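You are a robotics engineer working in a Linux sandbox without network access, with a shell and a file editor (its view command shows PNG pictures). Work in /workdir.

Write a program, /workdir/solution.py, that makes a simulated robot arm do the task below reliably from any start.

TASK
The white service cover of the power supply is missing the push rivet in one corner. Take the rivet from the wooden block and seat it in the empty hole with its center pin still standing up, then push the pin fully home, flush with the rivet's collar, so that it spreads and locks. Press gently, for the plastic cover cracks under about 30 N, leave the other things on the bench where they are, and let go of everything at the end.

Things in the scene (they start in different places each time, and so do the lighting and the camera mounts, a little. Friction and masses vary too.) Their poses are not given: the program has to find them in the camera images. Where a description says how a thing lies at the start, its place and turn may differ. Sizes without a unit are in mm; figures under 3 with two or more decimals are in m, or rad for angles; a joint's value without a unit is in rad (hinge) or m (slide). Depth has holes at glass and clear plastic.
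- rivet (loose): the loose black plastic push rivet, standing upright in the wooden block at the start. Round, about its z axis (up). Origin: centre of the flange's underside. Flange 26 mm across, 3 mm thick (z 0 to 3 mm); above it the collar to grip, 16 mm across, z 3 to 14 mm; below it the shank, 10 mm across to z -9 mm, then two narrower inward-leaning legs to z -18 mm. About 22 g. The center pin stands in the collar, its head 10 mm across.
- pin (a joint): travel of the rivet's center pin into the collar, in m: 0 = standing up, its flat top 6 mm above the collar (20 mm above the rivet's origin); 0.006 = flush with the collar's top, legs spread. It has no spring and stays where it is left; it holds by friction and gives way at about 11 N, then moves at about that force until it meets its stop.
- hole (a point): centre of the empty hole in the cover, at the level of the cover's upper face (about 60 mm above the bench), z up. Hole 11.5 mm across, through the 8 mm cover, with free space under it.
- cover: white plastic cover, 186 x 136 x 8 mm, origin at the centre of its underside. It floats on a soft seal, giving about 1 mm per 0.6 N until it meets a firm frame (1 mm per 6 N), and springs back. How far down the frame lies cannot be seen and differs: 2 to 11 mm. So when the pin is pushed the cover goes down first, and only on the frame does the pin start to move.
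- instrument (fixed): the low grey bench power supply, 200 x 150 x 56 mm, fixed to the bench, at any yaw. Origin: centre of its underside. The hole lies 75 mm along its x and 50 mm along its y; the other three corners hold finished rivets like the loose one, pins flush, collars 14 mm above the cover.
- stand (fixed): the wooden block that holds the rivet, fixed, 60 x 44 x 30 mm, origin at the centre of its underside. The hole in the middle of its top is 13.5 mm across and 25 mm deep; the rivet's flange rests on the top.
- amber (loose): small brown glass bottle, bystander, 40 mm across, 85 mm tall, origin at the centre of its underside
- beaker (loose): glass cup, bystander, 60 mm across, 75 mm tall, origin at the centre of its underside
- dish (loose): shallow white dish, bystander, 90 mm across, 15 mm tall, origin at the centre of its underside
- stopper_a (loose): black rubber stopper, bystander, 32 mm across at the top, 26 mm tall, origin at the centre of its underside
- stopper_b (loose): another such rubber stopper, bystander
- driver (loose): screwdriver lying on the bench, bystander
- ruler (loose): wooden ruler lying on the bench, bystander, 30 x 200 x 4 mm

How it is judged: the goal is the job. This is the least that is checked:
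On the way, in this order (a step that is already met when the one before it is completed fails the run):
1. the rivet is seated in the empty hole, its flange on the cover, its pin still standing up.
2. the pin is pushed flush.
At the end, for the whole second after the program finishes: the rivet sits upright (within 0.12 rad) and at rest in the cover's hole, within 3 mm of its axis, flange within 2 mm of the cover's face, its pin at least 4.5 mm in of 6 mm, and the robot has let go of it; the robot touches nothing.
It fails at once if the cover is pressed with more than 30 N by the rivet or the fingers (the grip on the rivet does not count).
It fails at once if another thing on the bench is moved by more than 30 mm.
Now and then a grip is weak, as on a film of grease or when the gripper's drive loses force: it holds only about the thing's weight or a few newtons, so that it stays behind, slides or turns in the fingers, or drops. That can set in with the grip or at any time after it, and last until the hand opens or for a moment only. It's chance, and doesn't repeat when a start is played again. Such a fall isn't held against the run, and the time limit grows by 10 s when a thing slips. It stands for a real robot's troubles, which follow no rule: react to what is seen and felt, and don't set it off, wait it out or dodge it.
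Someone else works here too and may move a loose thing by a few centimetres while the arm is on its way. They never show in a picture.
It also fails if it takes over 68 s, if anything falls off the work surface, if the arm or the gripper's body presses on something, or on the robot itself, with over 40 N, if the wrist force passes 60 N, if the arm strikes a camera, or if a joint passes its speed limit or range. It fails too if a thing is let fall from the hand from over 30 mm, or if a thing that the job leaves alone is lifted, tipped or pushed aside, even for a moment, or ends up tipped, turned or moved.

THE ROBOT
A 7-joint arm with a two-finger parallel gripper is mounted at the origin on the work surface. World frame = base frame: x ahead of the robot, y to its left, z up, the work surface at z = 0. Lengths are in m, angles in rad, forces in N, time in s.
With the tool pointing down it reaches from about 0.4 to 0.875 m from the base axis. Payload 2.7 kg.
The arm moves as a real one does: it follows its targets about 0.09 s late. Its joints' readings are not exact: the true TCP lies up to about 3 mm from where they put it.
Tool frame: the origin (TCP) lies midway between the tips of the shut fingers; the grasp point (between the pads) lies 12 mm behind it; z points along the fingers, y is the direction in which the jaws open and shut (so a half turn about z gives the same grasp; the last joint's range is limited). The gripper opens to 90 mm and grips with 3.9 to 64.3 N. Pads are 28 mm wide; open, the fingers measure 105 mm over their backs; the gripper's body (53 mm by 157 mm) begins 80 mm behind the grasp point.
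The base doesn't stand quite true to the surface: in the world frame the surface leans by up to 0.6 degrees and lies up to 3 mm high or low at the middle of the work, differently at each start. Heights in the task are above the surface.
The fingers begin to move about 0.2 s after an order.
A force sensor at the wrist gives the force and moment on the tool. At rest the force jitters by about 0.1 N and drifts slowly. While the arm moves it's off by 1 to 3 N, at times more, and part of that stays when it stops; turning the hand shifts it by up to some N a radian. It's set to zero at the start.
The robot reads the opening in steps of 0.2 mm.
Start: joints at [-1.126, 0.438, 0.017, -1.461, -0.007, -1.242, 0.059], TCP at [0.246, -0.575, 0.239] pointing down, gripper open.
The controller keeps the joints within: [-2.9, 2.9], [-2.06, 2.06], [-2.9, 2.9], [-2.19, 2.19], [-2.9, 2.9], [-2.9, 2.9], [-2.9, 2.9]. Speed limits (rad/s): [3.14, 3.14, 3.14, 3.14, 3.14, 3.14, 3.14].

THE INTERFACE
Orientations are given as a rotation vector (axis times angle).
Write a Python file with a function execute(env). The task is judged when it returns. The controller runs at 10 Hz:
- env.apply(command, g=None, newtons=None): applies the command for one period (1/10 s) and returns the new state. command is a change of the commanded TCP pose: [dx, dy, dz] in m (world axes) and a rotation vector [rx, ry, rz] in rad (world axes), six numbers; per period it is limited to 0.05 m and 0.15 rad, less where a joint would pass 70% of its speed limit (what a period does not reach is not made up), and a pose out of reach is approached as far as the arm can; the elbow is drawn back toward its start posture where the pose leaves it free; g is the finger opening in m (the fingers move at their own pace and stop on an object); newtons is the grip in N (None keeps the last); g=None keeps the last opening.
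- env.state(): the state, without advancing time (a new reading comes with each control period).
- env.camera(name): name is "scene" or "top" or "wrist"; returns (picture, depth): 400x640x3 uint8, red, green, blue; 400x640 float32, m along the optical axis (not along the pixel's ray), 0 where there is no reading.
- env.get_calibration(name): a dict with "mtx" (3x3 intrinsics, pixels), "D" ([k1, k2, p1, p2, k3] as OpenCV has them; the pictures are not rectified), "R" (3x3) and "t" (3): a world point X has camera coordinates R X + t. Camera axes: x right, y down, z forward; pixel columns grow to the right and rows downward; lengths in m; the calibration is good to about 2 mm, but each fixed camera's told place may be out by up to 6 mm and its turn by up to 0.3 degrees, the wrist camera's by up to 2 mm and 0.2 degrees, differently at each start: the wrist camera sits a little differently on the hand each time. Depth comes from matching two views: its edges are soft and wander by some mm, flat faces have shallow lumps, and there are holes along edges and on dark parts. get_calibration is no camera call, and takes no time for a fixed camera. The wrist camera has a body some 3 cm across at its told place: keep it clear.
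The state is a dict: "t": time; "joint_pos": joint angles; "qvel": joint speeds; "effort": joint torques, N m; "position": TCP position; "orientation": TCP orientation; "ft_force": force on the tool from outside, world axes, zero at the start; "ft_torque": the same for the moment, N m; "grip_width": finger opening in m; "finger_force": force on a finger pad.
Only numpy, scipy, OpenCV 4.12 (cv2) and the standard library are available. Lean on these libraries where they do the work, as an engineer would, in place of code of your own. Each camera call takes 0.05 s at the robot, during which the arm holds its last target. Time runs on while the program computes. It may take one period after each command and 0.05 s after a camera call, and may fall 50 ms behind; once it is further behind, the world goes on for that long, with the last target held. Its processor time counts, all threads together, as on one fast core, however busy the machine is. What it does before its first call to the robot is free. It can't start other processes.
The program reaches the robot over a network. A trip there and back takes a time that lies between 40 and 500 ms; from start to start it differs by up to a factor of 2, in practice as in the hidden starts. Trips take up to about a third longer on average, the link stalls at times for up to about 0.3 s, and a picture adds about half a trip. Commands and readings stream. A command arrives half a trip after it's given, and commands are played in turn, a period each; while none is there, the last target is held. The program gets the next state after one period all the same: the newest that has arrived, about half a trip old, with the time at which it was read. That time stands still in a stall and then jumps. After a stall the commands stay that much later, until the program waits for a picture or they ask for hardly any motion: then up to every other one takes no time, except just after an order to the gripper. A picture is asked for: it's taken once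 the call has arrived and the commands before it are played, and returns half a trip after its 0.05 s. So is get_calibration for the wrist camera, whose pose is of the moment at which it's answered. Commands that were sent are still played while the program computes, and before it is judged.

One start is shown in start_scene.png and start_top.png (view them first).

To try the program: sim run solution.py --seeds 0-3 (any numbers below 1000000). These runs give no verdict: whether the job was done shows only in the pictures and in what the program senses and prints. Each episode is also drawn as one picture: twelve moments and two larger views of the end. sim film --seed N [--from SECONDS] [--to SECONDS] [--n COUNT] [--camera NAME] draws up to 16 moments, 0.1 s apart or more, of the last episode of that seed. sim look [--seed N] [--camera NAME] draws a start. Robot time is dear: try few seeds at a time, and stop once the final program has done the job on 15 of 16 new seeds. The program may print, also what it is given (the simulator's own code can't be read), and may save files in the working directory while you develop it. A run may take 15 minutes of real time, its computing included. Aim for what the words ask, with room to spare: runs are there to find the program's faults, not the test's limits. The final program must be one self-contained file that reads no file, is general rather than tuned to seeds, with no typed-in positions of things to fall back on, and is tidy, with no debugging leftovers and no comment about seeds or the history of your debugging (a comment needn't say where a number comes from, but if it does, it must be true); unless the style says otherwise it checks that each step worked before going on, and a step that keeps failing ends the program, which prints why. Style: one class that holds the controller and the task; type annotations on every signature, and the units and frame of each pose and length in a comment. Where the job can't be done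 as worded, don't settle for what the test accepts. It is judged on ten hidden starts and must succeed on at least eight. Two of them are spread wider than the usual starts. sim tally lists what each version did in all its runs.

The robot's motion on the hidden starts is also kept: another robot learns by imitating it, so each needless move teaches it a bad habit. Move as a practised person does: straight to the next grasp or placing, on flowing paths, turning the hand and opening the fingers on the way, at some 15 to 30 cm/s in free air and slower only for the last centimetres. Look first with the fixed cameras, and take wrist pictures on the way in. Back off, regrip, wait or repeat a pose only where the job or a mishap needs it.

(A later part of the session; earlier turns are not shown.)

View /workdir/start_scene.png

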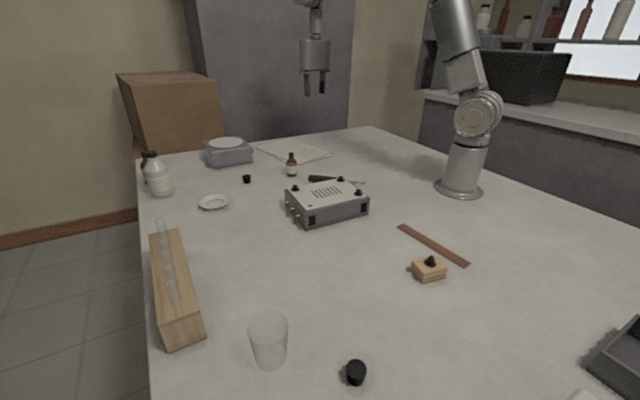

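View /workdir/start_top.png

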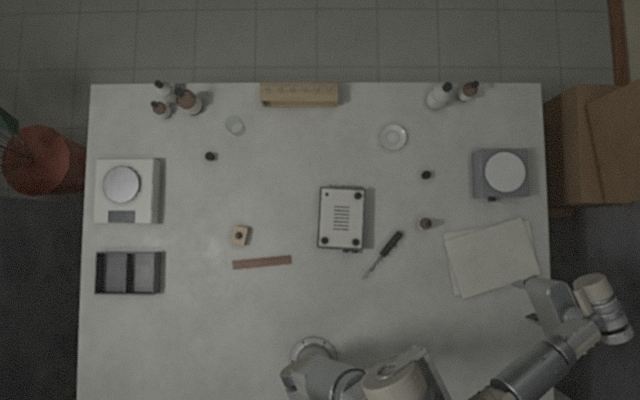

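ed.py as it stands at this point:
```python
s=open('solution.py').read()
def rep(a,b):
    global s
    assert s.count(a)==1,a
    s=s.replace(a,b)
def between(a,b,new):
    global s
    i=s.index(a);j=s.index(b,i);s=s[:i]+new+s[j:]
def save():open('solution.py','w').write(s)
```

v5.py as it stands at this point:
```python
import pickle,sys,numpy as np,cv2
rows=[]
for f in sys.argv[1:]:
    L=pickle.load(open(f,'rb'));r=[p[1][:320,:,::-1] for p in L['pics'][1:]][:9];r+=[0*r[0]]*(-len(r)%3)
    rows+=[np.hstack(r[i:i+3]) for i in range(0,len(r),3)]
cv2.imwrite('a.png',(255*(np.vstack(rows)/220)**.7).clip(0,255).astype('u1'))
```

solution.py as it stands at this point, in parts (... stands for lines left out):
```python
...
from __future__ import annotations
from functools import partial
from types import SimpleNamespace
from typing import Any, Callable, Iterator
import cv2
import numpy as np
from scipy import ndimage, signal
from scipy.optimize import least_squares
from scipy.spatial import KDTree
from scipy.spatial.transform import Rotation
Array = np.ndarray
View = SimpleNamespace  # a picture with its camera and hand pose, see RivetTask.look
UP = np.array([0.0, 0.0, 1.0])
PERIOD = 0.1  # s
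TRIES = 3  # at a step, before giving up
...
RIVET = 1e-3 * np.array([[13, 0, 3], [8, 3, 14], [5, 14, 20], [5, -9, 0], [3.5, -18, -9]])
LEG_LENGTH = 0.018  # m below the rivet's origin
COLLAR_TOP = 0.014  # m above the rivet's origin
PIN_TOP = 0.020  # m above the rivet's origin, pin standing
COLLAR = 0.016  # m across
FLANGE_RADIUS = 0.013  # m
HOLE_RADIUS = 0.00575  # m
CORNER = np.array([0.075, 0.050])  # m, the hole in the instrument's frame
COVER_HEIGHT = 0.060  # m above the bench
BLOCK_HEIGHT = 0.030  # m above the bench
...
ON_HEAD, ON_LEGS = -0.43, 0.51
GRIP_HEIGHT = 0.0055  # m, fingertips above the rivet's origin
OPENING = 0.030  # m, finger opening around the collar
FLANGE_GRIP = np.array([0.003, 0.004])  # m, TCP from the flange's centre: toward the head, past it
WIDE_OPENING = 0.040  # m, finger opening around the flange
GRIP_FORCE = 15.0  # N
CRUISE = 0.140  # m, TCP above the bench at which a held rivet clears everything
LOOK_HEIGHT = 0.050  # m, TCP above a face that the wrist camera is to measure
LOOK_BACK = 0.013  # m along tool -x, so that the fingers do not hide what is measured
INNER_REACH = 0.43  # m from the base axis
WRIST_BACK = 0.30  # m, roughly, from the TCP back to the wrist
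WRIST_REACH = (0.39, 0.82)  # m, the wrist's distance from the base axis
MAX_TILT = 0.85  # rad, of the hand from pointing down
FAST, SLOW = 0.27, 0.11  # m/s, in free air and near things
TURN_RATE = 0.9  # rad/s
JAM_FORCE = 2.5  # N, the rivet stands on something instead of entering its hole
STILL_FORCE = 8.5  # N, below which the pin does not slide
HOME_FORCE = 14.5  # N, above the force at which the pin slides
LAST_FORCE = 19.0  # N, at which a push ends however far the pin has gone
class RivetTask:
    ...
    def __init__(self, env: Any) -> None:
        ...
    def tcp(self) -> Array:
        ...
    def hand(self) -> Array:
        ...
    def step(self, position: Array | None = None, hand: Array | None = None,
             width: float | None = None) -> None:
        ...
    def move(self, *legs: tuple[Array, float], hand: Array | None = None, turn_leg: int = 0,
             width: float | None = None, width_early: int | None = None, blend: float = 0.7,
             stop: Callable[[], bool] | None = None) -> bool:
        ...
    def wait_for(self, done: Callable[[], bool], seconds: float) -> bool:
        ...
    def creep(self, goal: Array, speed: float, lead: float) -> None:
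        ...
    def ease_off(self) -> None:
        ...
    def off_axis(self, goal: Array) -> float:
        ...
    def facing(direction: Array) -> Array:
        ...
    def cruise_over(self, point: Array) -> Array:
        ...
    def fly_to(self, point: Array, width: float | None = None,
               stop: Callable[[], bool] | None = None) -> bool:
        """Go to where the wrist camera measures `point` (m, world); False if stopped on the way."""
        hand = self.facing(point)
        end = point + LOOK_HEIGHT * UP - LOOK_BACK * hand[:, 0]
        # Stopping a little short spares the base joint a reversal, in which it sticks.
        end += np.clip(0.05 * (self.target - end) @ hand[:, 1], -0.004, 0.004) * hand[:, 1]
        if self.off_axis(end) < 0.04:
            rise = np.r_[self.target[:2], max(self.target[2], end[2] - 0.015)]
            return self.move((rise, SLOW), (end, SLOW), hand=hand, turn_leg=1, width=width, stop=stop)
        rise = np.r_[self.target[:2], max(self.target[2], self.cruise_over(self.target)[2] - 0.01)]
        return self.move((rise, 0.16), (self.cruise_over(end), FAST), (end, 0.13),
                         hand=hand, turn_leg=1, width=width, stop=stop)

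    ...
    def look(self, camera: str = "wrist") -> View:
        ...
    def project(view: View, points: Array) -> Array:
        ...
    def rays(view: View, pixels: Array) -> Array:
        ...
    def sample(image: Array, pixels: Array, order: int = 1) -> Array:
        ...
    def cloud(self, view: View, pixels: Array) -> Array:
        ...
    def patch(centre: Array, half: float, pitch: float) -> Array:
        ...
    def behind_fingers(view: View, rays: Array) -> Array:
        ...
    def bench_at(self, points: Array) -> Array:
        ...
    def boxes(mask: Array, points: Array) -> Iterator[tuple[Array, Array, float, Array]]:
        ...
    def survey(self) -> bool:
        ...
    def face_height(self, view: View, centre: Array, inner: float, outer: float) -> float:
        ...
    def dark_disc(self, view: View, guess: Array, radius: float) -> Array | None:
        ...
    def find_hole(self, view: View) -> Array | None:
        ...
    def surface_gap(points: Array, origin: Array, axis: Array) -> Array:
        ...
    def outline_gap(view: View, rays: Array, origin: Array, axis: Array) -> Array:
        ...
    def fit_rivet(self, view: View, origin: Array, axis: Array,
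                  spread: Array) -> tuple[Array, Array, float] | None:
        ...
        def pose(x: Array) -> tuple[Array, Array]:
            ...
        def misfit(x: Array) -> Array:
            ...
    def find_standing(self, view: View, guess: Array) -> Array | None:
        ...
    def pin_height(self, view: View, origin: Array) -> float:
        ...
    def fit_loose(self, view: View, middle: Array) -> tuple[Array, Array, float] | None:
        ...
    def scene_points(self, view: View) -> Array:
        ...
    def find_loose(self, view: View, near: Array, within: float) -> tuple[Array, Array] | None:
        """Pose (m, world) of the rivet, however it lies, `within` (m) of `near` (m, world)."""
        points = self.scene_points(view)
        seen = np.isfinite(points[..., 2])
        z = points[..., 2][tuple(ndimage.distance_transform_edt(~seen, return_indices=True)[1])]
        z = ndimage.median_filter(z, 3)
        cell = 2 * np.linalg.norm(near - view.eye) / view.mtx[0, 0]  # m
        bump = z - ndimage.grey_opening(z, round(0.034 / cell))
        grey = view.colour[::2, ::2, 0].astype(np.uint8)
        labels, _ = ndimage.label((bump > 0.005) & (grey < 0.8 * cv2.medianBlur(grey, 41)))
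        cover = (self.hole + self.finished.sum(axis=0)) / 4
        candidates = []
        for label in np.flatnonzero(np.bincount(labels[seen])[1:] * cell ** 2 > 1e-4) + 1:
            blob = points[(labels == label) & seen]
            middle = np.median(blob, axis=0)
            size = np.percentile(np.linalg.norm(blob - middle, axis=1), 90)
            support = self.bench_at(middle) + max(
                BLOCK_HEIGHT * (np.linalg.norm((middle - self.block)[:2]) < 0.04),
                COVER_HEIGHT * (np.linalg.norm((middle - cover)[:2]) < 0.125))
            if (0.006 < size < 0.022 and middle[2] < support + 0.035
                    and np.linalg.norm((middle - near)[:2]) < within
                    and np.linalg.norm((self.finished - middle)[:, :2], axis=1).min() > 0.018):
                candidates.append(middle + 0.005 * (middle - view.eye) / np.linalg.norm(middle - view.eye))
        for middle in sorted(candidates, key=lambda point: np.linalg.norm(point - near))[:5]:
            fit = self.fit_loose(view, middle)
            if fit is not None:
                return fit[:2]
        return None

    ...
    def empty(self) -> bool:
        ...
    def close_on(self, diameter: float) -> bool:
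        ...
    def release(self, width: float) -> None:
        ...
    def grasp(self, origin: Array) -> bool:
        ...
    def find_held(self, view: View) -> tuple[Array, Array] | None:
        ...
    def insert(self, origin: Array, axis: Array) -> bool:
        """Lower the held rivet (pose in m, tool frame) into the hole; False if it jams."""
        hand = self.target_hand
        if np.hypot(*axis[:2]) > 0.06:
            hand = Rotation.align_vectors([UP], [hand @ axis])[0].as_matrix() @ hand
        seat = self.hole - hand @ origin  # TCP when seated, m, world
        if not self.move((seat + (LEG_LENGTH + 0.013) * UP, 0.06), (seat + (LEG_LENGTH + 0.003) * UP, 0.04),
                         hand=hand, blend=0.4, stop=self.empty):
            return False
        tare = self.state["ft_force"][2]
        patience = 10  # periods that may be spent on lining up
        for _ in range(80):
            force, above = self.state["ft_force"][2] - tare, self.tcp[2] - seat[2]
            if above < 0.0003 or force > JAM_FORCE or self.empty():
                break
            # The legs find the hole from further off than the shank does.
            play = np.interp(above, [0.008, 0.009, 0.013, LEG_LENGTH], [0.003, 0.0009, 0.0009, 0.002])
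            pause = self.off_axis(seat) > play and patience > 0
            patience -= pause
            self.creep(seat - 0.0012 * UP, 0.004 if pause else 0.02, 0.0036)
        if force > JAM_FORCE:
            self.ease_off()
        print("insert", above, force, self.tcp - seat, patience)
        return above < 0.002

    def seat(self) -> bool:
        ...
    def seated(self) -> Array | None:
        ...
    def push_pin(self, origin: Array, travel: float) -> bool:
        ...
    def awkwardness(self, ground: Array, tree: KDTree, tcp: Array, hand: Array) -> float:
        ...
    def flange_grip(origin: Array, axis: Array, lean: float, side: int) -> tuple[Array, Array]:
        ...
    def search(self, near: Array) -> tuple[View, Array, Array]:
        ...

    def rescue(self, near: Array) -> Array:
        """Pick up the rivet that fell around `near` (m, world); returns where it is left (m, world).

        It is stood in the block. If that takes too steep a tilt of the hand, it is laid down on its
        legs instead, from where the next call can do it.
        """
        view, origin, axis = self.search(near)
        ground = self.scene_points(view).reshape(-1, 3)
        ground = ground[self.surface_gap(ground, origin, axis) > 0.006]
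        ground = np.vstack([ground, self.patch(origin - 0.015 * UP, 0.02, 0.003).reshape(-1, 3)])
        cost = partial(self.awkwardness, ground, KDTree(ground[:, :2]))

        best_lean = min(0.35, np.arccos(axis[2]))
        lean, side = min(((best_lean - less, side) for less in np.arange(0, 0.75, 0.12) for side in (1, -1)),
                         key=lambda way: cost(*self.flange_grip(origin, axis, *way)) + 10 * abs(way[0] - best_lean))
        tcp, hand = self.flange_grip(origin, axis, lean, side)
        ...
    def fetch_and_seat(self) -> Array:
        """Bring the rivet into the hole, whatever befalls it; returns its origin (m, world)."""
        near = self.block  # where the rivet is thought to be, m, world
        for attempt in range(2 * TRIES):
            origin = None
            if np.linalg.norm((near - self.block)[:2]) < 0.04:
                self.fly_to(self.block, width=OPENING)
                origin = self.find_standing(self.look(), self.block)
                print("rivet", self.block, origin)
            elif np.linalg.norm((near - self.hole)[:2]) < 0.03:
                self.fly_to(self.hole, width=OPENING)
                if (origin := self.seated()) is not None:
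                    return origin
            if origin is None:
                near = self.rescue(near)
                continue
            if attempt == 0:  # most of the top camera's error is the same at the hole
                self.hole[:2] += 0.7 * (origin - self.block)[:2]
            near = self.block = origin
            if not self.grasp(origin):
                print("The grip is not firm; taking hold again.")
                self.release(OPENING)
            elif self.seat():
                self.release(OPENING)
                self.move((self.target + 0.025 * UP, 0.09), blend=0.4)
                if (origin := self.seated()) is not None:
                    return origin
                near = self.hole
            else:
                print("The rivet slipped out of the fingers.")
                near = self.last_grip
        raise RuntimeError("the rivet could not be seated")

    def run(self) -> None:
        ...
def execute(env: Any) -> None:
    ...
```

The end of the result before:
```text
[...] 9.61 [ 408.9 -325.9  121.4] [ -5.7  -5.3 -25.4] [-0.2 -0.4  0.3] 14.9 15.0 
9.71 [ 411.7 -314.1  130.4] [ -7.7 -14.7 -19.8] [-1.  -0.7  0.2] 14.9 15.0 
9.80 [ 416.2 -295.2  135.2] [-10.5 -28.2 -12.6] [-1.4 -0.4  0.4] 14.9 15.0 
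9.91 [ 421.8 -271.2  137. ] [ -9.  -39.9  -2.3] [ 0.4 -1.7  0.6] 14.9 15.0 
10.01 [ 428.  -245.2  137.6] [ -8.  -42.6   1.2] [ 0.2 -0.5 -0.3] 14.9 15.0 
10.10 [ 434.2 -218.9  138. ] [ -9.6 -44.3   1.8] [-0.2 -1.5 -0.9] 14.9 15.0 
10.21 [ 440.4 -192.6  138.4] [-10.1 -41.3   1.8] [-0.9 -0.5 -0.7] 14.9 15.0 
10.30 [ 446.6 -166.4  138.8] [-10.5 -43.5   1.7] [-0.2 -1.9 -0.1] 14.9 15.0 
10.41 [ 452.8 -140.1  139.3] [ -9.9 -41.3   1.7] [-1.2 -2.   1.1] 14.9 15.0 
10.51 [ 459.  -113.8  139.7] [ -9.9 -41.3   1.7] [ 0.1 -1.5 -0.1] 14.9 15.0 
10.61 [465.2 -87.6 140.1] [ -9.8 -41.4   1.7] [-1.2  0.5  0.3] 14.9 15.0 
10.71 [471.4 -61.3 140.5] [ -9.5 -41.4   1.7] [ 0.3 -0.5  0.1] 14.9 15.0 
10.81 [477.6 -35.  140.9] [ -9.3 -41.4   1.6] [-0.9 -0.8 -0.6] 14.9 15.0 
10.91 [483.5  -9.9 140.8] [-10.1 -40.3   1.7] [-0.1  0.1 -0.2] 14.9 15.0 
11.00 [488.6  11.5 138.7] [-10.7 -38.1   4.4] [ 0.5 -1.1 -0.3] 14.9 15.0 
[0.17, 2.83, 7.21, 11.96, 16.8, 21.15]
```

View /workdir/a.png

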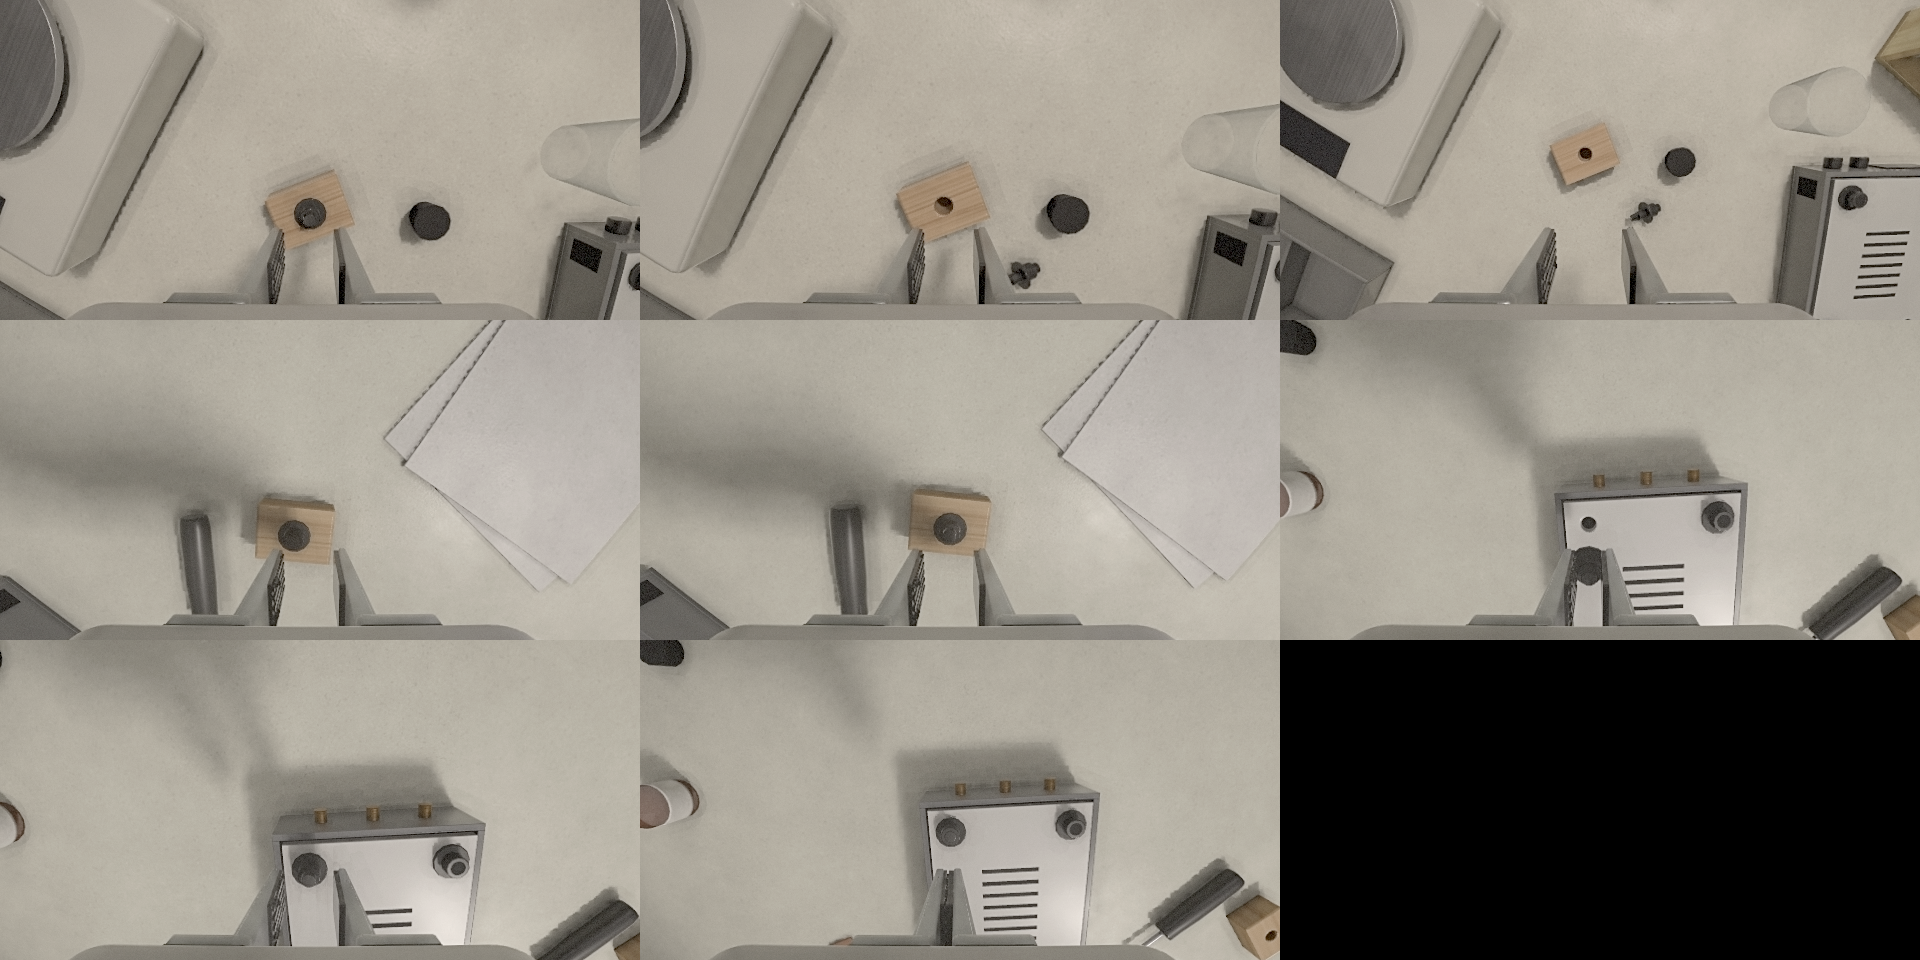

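```bash
cd /workdir; cat > edit7.py <<'E'
from ed import *
rep("""            if fit is not None:
                return fit[:2]""","""            if fit is not None and fit[2] < 0.85:
                return fit[:2]""")
rep("np.hypot(*axis[:2]) > 0.06","np.hypot(*axis[:2]) > 0.04")
rep("""        return self.move((rise, 0.16), (self.cruise_over(end), FAST), (end, 0.13),
                         hand=hand, turn_leg=1, width=width, stop=stop)""","""        clear = np.minimum(self.target + 0.012 * UP, rise)  # gently while the rivet is in its hole
        return self.move((clear, 0.06), (rise, 0.17), (self.cruise_over(end), FAST), (end, 0.13),
                         hand=hand, turn_leg=2, width=width, stop=stop)""")
rep("np.linalg.norm((near - self.block)[:2]) < 0.04","np.linalg.norm(near - self.block) < 0.035")
rep("np.linalg.norm((near - self.hole)[:2]) < 0.03","np.linalg.norm(near - self.hole) < 0.035")
rep("""        view, origin, axis = self.search(near)
""","""        view, origin, axis = self.search(near)
        if axis[2] > 0.97 and min(np.linalg.norm(origin - [self.block, self.hole], axis=1)) < 0.005:
            return origin  # it fell into a hole
""")
save()
E
python3 edit7.py; python3 - <<'E'
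import pickle,glob,numpy as np
np.set_printoptions(suppress=True,precision=3,linewidth=160)
for f in sorted(glob.glob('/workdir/data/r_*'))[4:]:
    L=pickle.load(open(f,'rb'));print(np.array([abs(p[3]['qvel']).max() for p in L['pics'][1:]]))
E
echo '{"drop":[9,24]}' > cfg.json; sim run dev.py --seeds 21-24
```

```text
[0.034 0.033 0.009 0.002]
[0.068 0.024 0.004 0.006]
[0.058 0.019 0.004 0.004]
[0.066 0.023 0.003 0.009]
[0.024 0.054 0.007 0.002]
[0.043 0.003 0.002 0.008]
[0.032 0.027 0.007 0.002 0.002]
[0.029 0.047 0.009 0.005 0.007 0.001]
[0.052 0.017 0.004 0.007 0.002 0.005]
[0.055 0.014 0.007]
[0.048 0.003 0.003]
[0.053 0.002 0.002]
[0.058 0.018 0.002 0.002]
[0.015 0.021 0.011]
[0.051 0.026 0.024 0.007]
[0.059 0.01  0.006]
[0.024 0.007 0.04  0.009 0.002]
[0.046 0.012 0.028 0.001 0.001]
[0.049 0.009 0.02  0.004 0.002]
seed 21: ran (54.05 s, 0.59 s of it while the program computed)
  peaks (forces smoothed over 0.04 s; joint_speed as a share of its limit): {'wrist_N': 17.78, 'joint_speed': 0.38}
  printed:
    inject drop at 20
    rivet [0.6054 0.3987 0.0356] [0.5997 0.3892 0.0271]
    The rivet slipped out of the fingers.
    [(np.float64(0.64), array([ 0.0425, -0.9143, -0.4029]))] [0.6248 0.0686 0.0707]
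    rescue [0.6247 0.0715 0.0716] [ 0.0425 -0.9143 -0.4029] 0.35 -1 1.5078265072594654
    [(np.float64(0.66), array([ 0.0499, -0.9236, -0.38  ]))] [0.6243 0.0702 0.0688]
    closer (array([0.6243, 0.0733, 0.0703]), array([ 0.0499, -0.9236, -0.38  ]))
    place False 0.004487018976532853 [0.6244 0.0676 0.0707] [ 0.0318 -0.5882 -0.8081]
    set down [ 0.     -0.0011  0.0005] [-0.357  -0.0112 -0.497 ] 0.024875
    [(np.float64(0.95), array([-0.0756, -0.8655, -0.4951])), (np.float64(0.54), array([ 0.0466, -0.8442,  0.534 ]))] [0.6227 0.0694 0.0727]
    rescue [0.6231 0.0728 0.069 ] [ 0.0466 -0.8442  0.534 ] 0.35 -1 1.5139842778081876
    [None, (np.float64(0.68), array([ 0.0388, -0.846 ,  0.5318]))] [0.6234 0.0718 0.0724]
    closer (array([0.6233, 0.0744, 0.0685]), array([ 0.0388, -0.846 ,  0.5318]))
    place True 0.0685427113420225 [0.6021 0.3855 0.036 ] [ 0.3306 -0.5164 -0.79  ]
    set down [0.0003 0.     0.0003] [-0.3755  1.1009  1.0337] 0.024875
    rivet [0.5997 0.3892 0.0271] [0.5991 0.3884 0.0275]
    hole [ 0.6413 -0.019   0.0654] [ 0.6403 -0.0174  0.0586] (array([0.0003, 0.0006, 0.0048]), array([ 0.0033, -0.    , -1.    ]))
    insert -2.52066263396189e-05 1.0333263918191955 [ 0.0001 -0.0003 -0.    ] 8
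    seated (array([ 0.    , -0.0004,  0.0004]), 0.02058046902236807)
    push 15.187949706403845 0.010129776520290693 0.0002650474850100504
    end [ 0.6399 -0.0178  0.0589] 0.014956859359700994
    The rivet is seated and its pin is flush.
    data/r_18607023199.pkl 
seed 22: ran (18.49 s, 0.62 s of it while the program computed)
  peaks (forces smoothed over 0.04 s; joint_speed as a share of its limit): {'wrist_N': 7.17, 'joint_speed': 0.17}
  printed:
    inject drop at 19
    rivet [0.6061 0.3694 0.0287] [0.6011 0.3671 0.0247]
    The rivet slipped out of the fingers.
    [] [0.6471 0.3145 0.0152]
    [] [0.7721 0.0203 0.0467]
    [] [0.5981 0.3761 0.016 ]
    [] [0.6471 0.315  0.0154]
    [] [0.5981 0.3752 0.0127]
    [] [0.7742 0.0241 0.0459]
    [] [0.771  0.0217 0.0457]
    [] [0.6477 0.3108 0.0149]
    [] [0.5949 0.3414 0.0078]
    [] [0.6318 0.364  0.0112]
    [None, (np.float64(1.18), array([-0.5007, -0.756 ,  0.4216])), (np.float64(1.12), array([0.4186, 0.0301, 0.9077]))] [0.6013 0.3654 0.0065]
    [] [0.6493 0.3105 0.0161]
    [] [0.3548 0.5203 0.0042]
    Stopped: the fallen rivet was not found.
    data/r_18526557549.pkl 
seed 23: ran (55.47 s, 0.92 s of it while the program computed)
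  peaks (forces smoothed over 0.04 s; joint_speed as a share of its limit): {'wrist_N': 16.46, 'joint_speed': 0.42}
  printed:
    inject drop at 18
    rivet [0.6156 0.3204 0.0281] [0.613  0.3256 0.0321]
    The rivet slipped out of the fingers.
    [(np.float64(0.45), array([ 0.2308, -0.8917, -0.3894])), (np.float64(0.99), array([0.5285, 0.7492, 0.3993])), (np.float64(1.12), array([0.0413, 0.2851, 0.9576]))] [0.6381 0.0385 0.0762]
    rescue [0.6374 0.0412 0.0771] [ 0.2308 -0.8917 -0.3894] 0.35 1 1.3777478142869402
    [(np.float64(0.74), array([ 0.2212, -0.8808, -0.4187])), None, None] [0.6377 0.0379 0.0739]
    closer (array([0.6368, 0.0416, 0.0757]), array([ 0.2212, -0.8808, -0.4187]))
    place False 0.004494341599026908 [0.6382 0.036  0.0762] [ 0.1516 -0.6038 -0.7825]
    set down [-0.     -0.0005  0.0001] [0.2731 0.1958 0.6833] 0.024477000000000002
    [(np.float64(0.92), array([ 0.0943, -0.8557, -0.5088])), (np.float64(0.48), array([ 0.2213, -0.8467,  0.4839])), (np.float64(1.02), array([ 0.0568, -0.0263,  0.998 ]))] [0.6371 0.0343 0.0777]
    rescue [0.6361 0.0378 0.0738] [ 0.2213 -0.8467  0.4839] 0.35 1 1.3702859373950127
    [(np.float64(0.61), array([-0.2307,  0.868 , -0.4398])), (np.float64(0.42), array([ 0.2372, -0.8501,  0.4702])), (np.float64(0.42), array([ 0.2251, -0.8518,  0.473 ]))] [0.6368 0.0371 0.0787]
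    closer (array([0.6357, 0.0395, 0.0741]), array([ 0.2372, -0.8501,  0.4702]))
    place True 0.09923311483706021 [0.6161 0.3224 0.0413] [ 0.4771 -0.4674 -0.7443]
    set down [-0.0006 -0.0008  0.0003] [-0.6637  1.2789  2.3438] 0.024278
    rivet [0.613  0.3256 0.0321] [0.6132 0.3263 0.032 ]
    hole [ 0.6595 -0.0755  0.0603] [ 0.6582 -0.0737  0.0643] (array([0.0004, 0.0007, 0.0062]), array([-0.0093, -0.    , -1.    ]))
    insert 0.00010926471749296562 1.0884527188358364 [ 0.0001 -0.0002  0.0001] 8
    seated (array([-0.0001, -0.0005,  0.0001]), 0.02027706175625882)
    push 14.671187049954408 0.007891816883647026 -7.322316550215091e-05
    end [ 0.6572 -0.0738  0.0644] 0.015090359290361594
    The rivet is seated and its pin is flush.
    data/r_18606459126.pkl 
seed 24: ran (49.32 s, 1.11 s of it while the program computed)
  peaks (forces smoothed over 0.04 s; joint_speed as a share of its limit): {'wrist_N': 17.75, 'joint_speed': 0.35}
  printed:
    inject drop at 23
    rivet [0.5616 0.3246 0.0335] [0.5655 0.32   0.0316]
    hole [0.685  0.0431 0.0604] [0.6882 0.0421 0.0601] None
    The rivet slipped out of the fingers.
    [] [0.6779 0.0446 0.0781]
    [] [0.5755 0.2925 0.0145]
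    [] [0.5975 0.3156 0.0167]
    [] [0.6755 0.3613 0.024 ]
    [] [0.5874 0.3021 0.0146]
    [] [0.5619 0.3277 0.0203]
    [(np.float64(1.09), array([-0.4264, -0.7066, -0.5647])), None, (np.float64(0.47), array([-0.0109, -0.0212,  0.9997]))] [0.6762 0.047  0.0806]
    rescue [0.6763 0.046  0.0783] [-0.0109 -0.0212  0.9997] 0.023853452452450342 -1 1.030363193739644
    [None, None] [0.6757 0.0462 0.0775]
    closer None
    seated (array([-0.0117,  0.004 ,  0.0175]), 0.020547716584611075)
    [] [0.5748 0.2936 0.0147]
    [] [0.597  0.3154 0.0176]
    [] [0.6757 0.3615 0.0238]
    [] [0.5624 0.3274 0.0212]
    [(np.float64(1.18), array([-0.3891, -0.7325, -0.5587])), (np.float64(0.5), array([-0.0026, -0.0135,  0.9999])), (np.float64(0.47), array([-0.0081, -0.0182,  0.9998]))] [0.6754 0.0469 0.0798]
    rescue [0.6762 0.0456 0.0784] [-0.0081 -0.0182  0.9998] 0.0199289684151861 -1 1.0909034779657214
    [None, None, (np.float64(0.46), array([-0.0411, -0.0441,  0.9982]))] [0.6751 0.047  0.0785]
    closer (array([0.6747, 0.0461, 0.0779]), array([-0.0411, -0.0441,  0.9982]))
    place True 0.07788497145087203 [0.565  0.3167 0.038 ] [-0.0091 -0.0393 -0.9992]
    set down [ 0.0005 -0.      0.0004] [-0.2378  0.2668  0.3261] 0.024875
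    rivet [0.5655 0.32   0.0316] [0.5657 0.3202 0.0316]
    hole [0.6882 0.0421 0.0601] [0.6879 0.0417 0.06  ] (array([ 0.0001, -0.0011,  0.0053]), array([-0.0238, -0.    , -0.9997]))
    insert -0.00016390369277897998 0.38953082082018087 [ 0.0001 -0.0003 -0.0002] 8
    seated (array([ 0.    , -0.0002,  0.0004]), 0.02017752308828074)
    push 15.440154304667658 0.01044439329440925 -7.188453427267594e-05
    end [0.6872 0.0414 0.0602] 0.014570827912513372
    The rivet is seated and its pin is flush.
    data/r_18592116987.pkl weak
seed 21 drawn, picture: /workdir/pics/film_37_21.png
seed 22 drawn, picture: /workdir/pics/film_37_22.png
seed 23 drawn, picture: /workdir/pics/film_37_23.png
seed 24 drawn, picture: /workdir/pics/film_37_24.png
4 run
```

```bash
cd /workdir; python3 v5.py data/r_18526557549.pkl data/r_18592116987.pkl
```

View /workdir/a.png

View /workdir/pics/film_37_21.png

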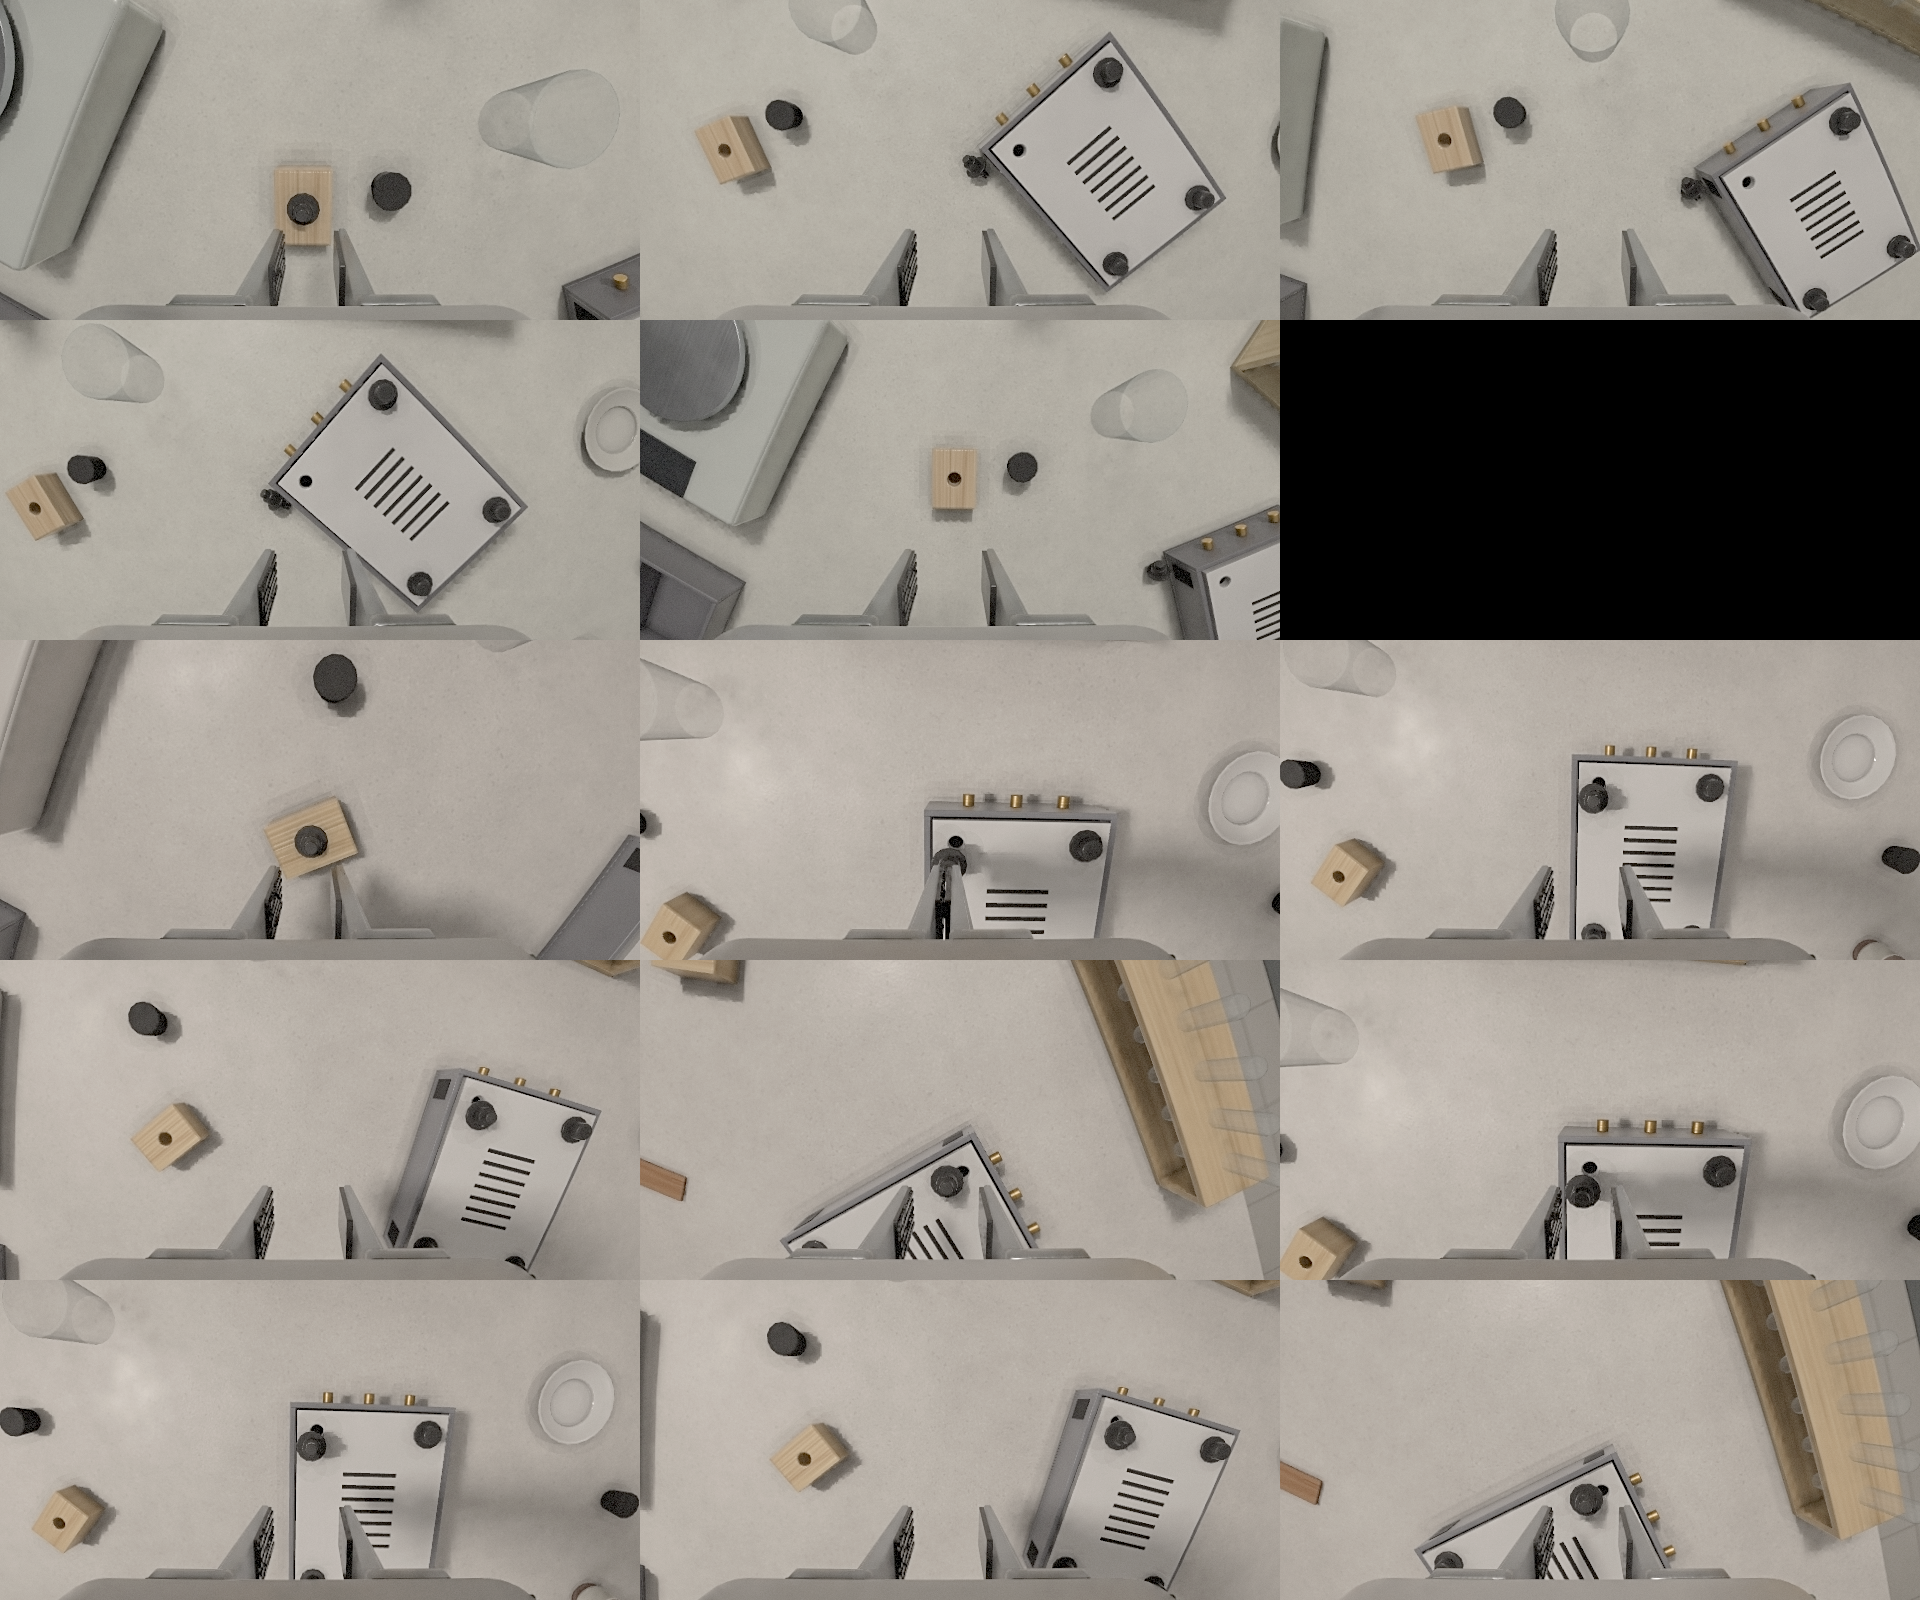

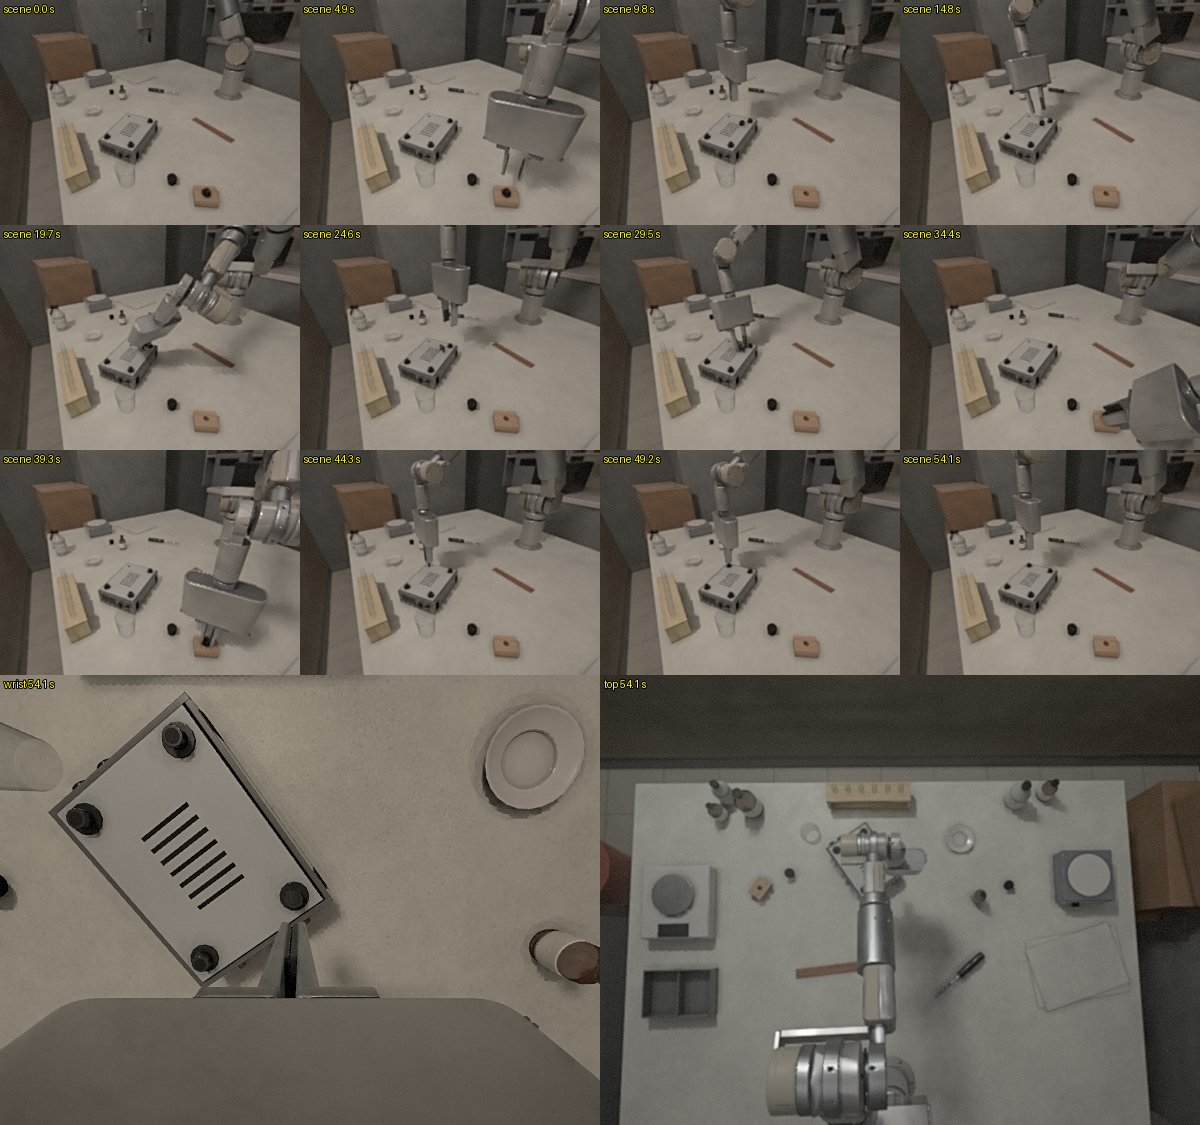

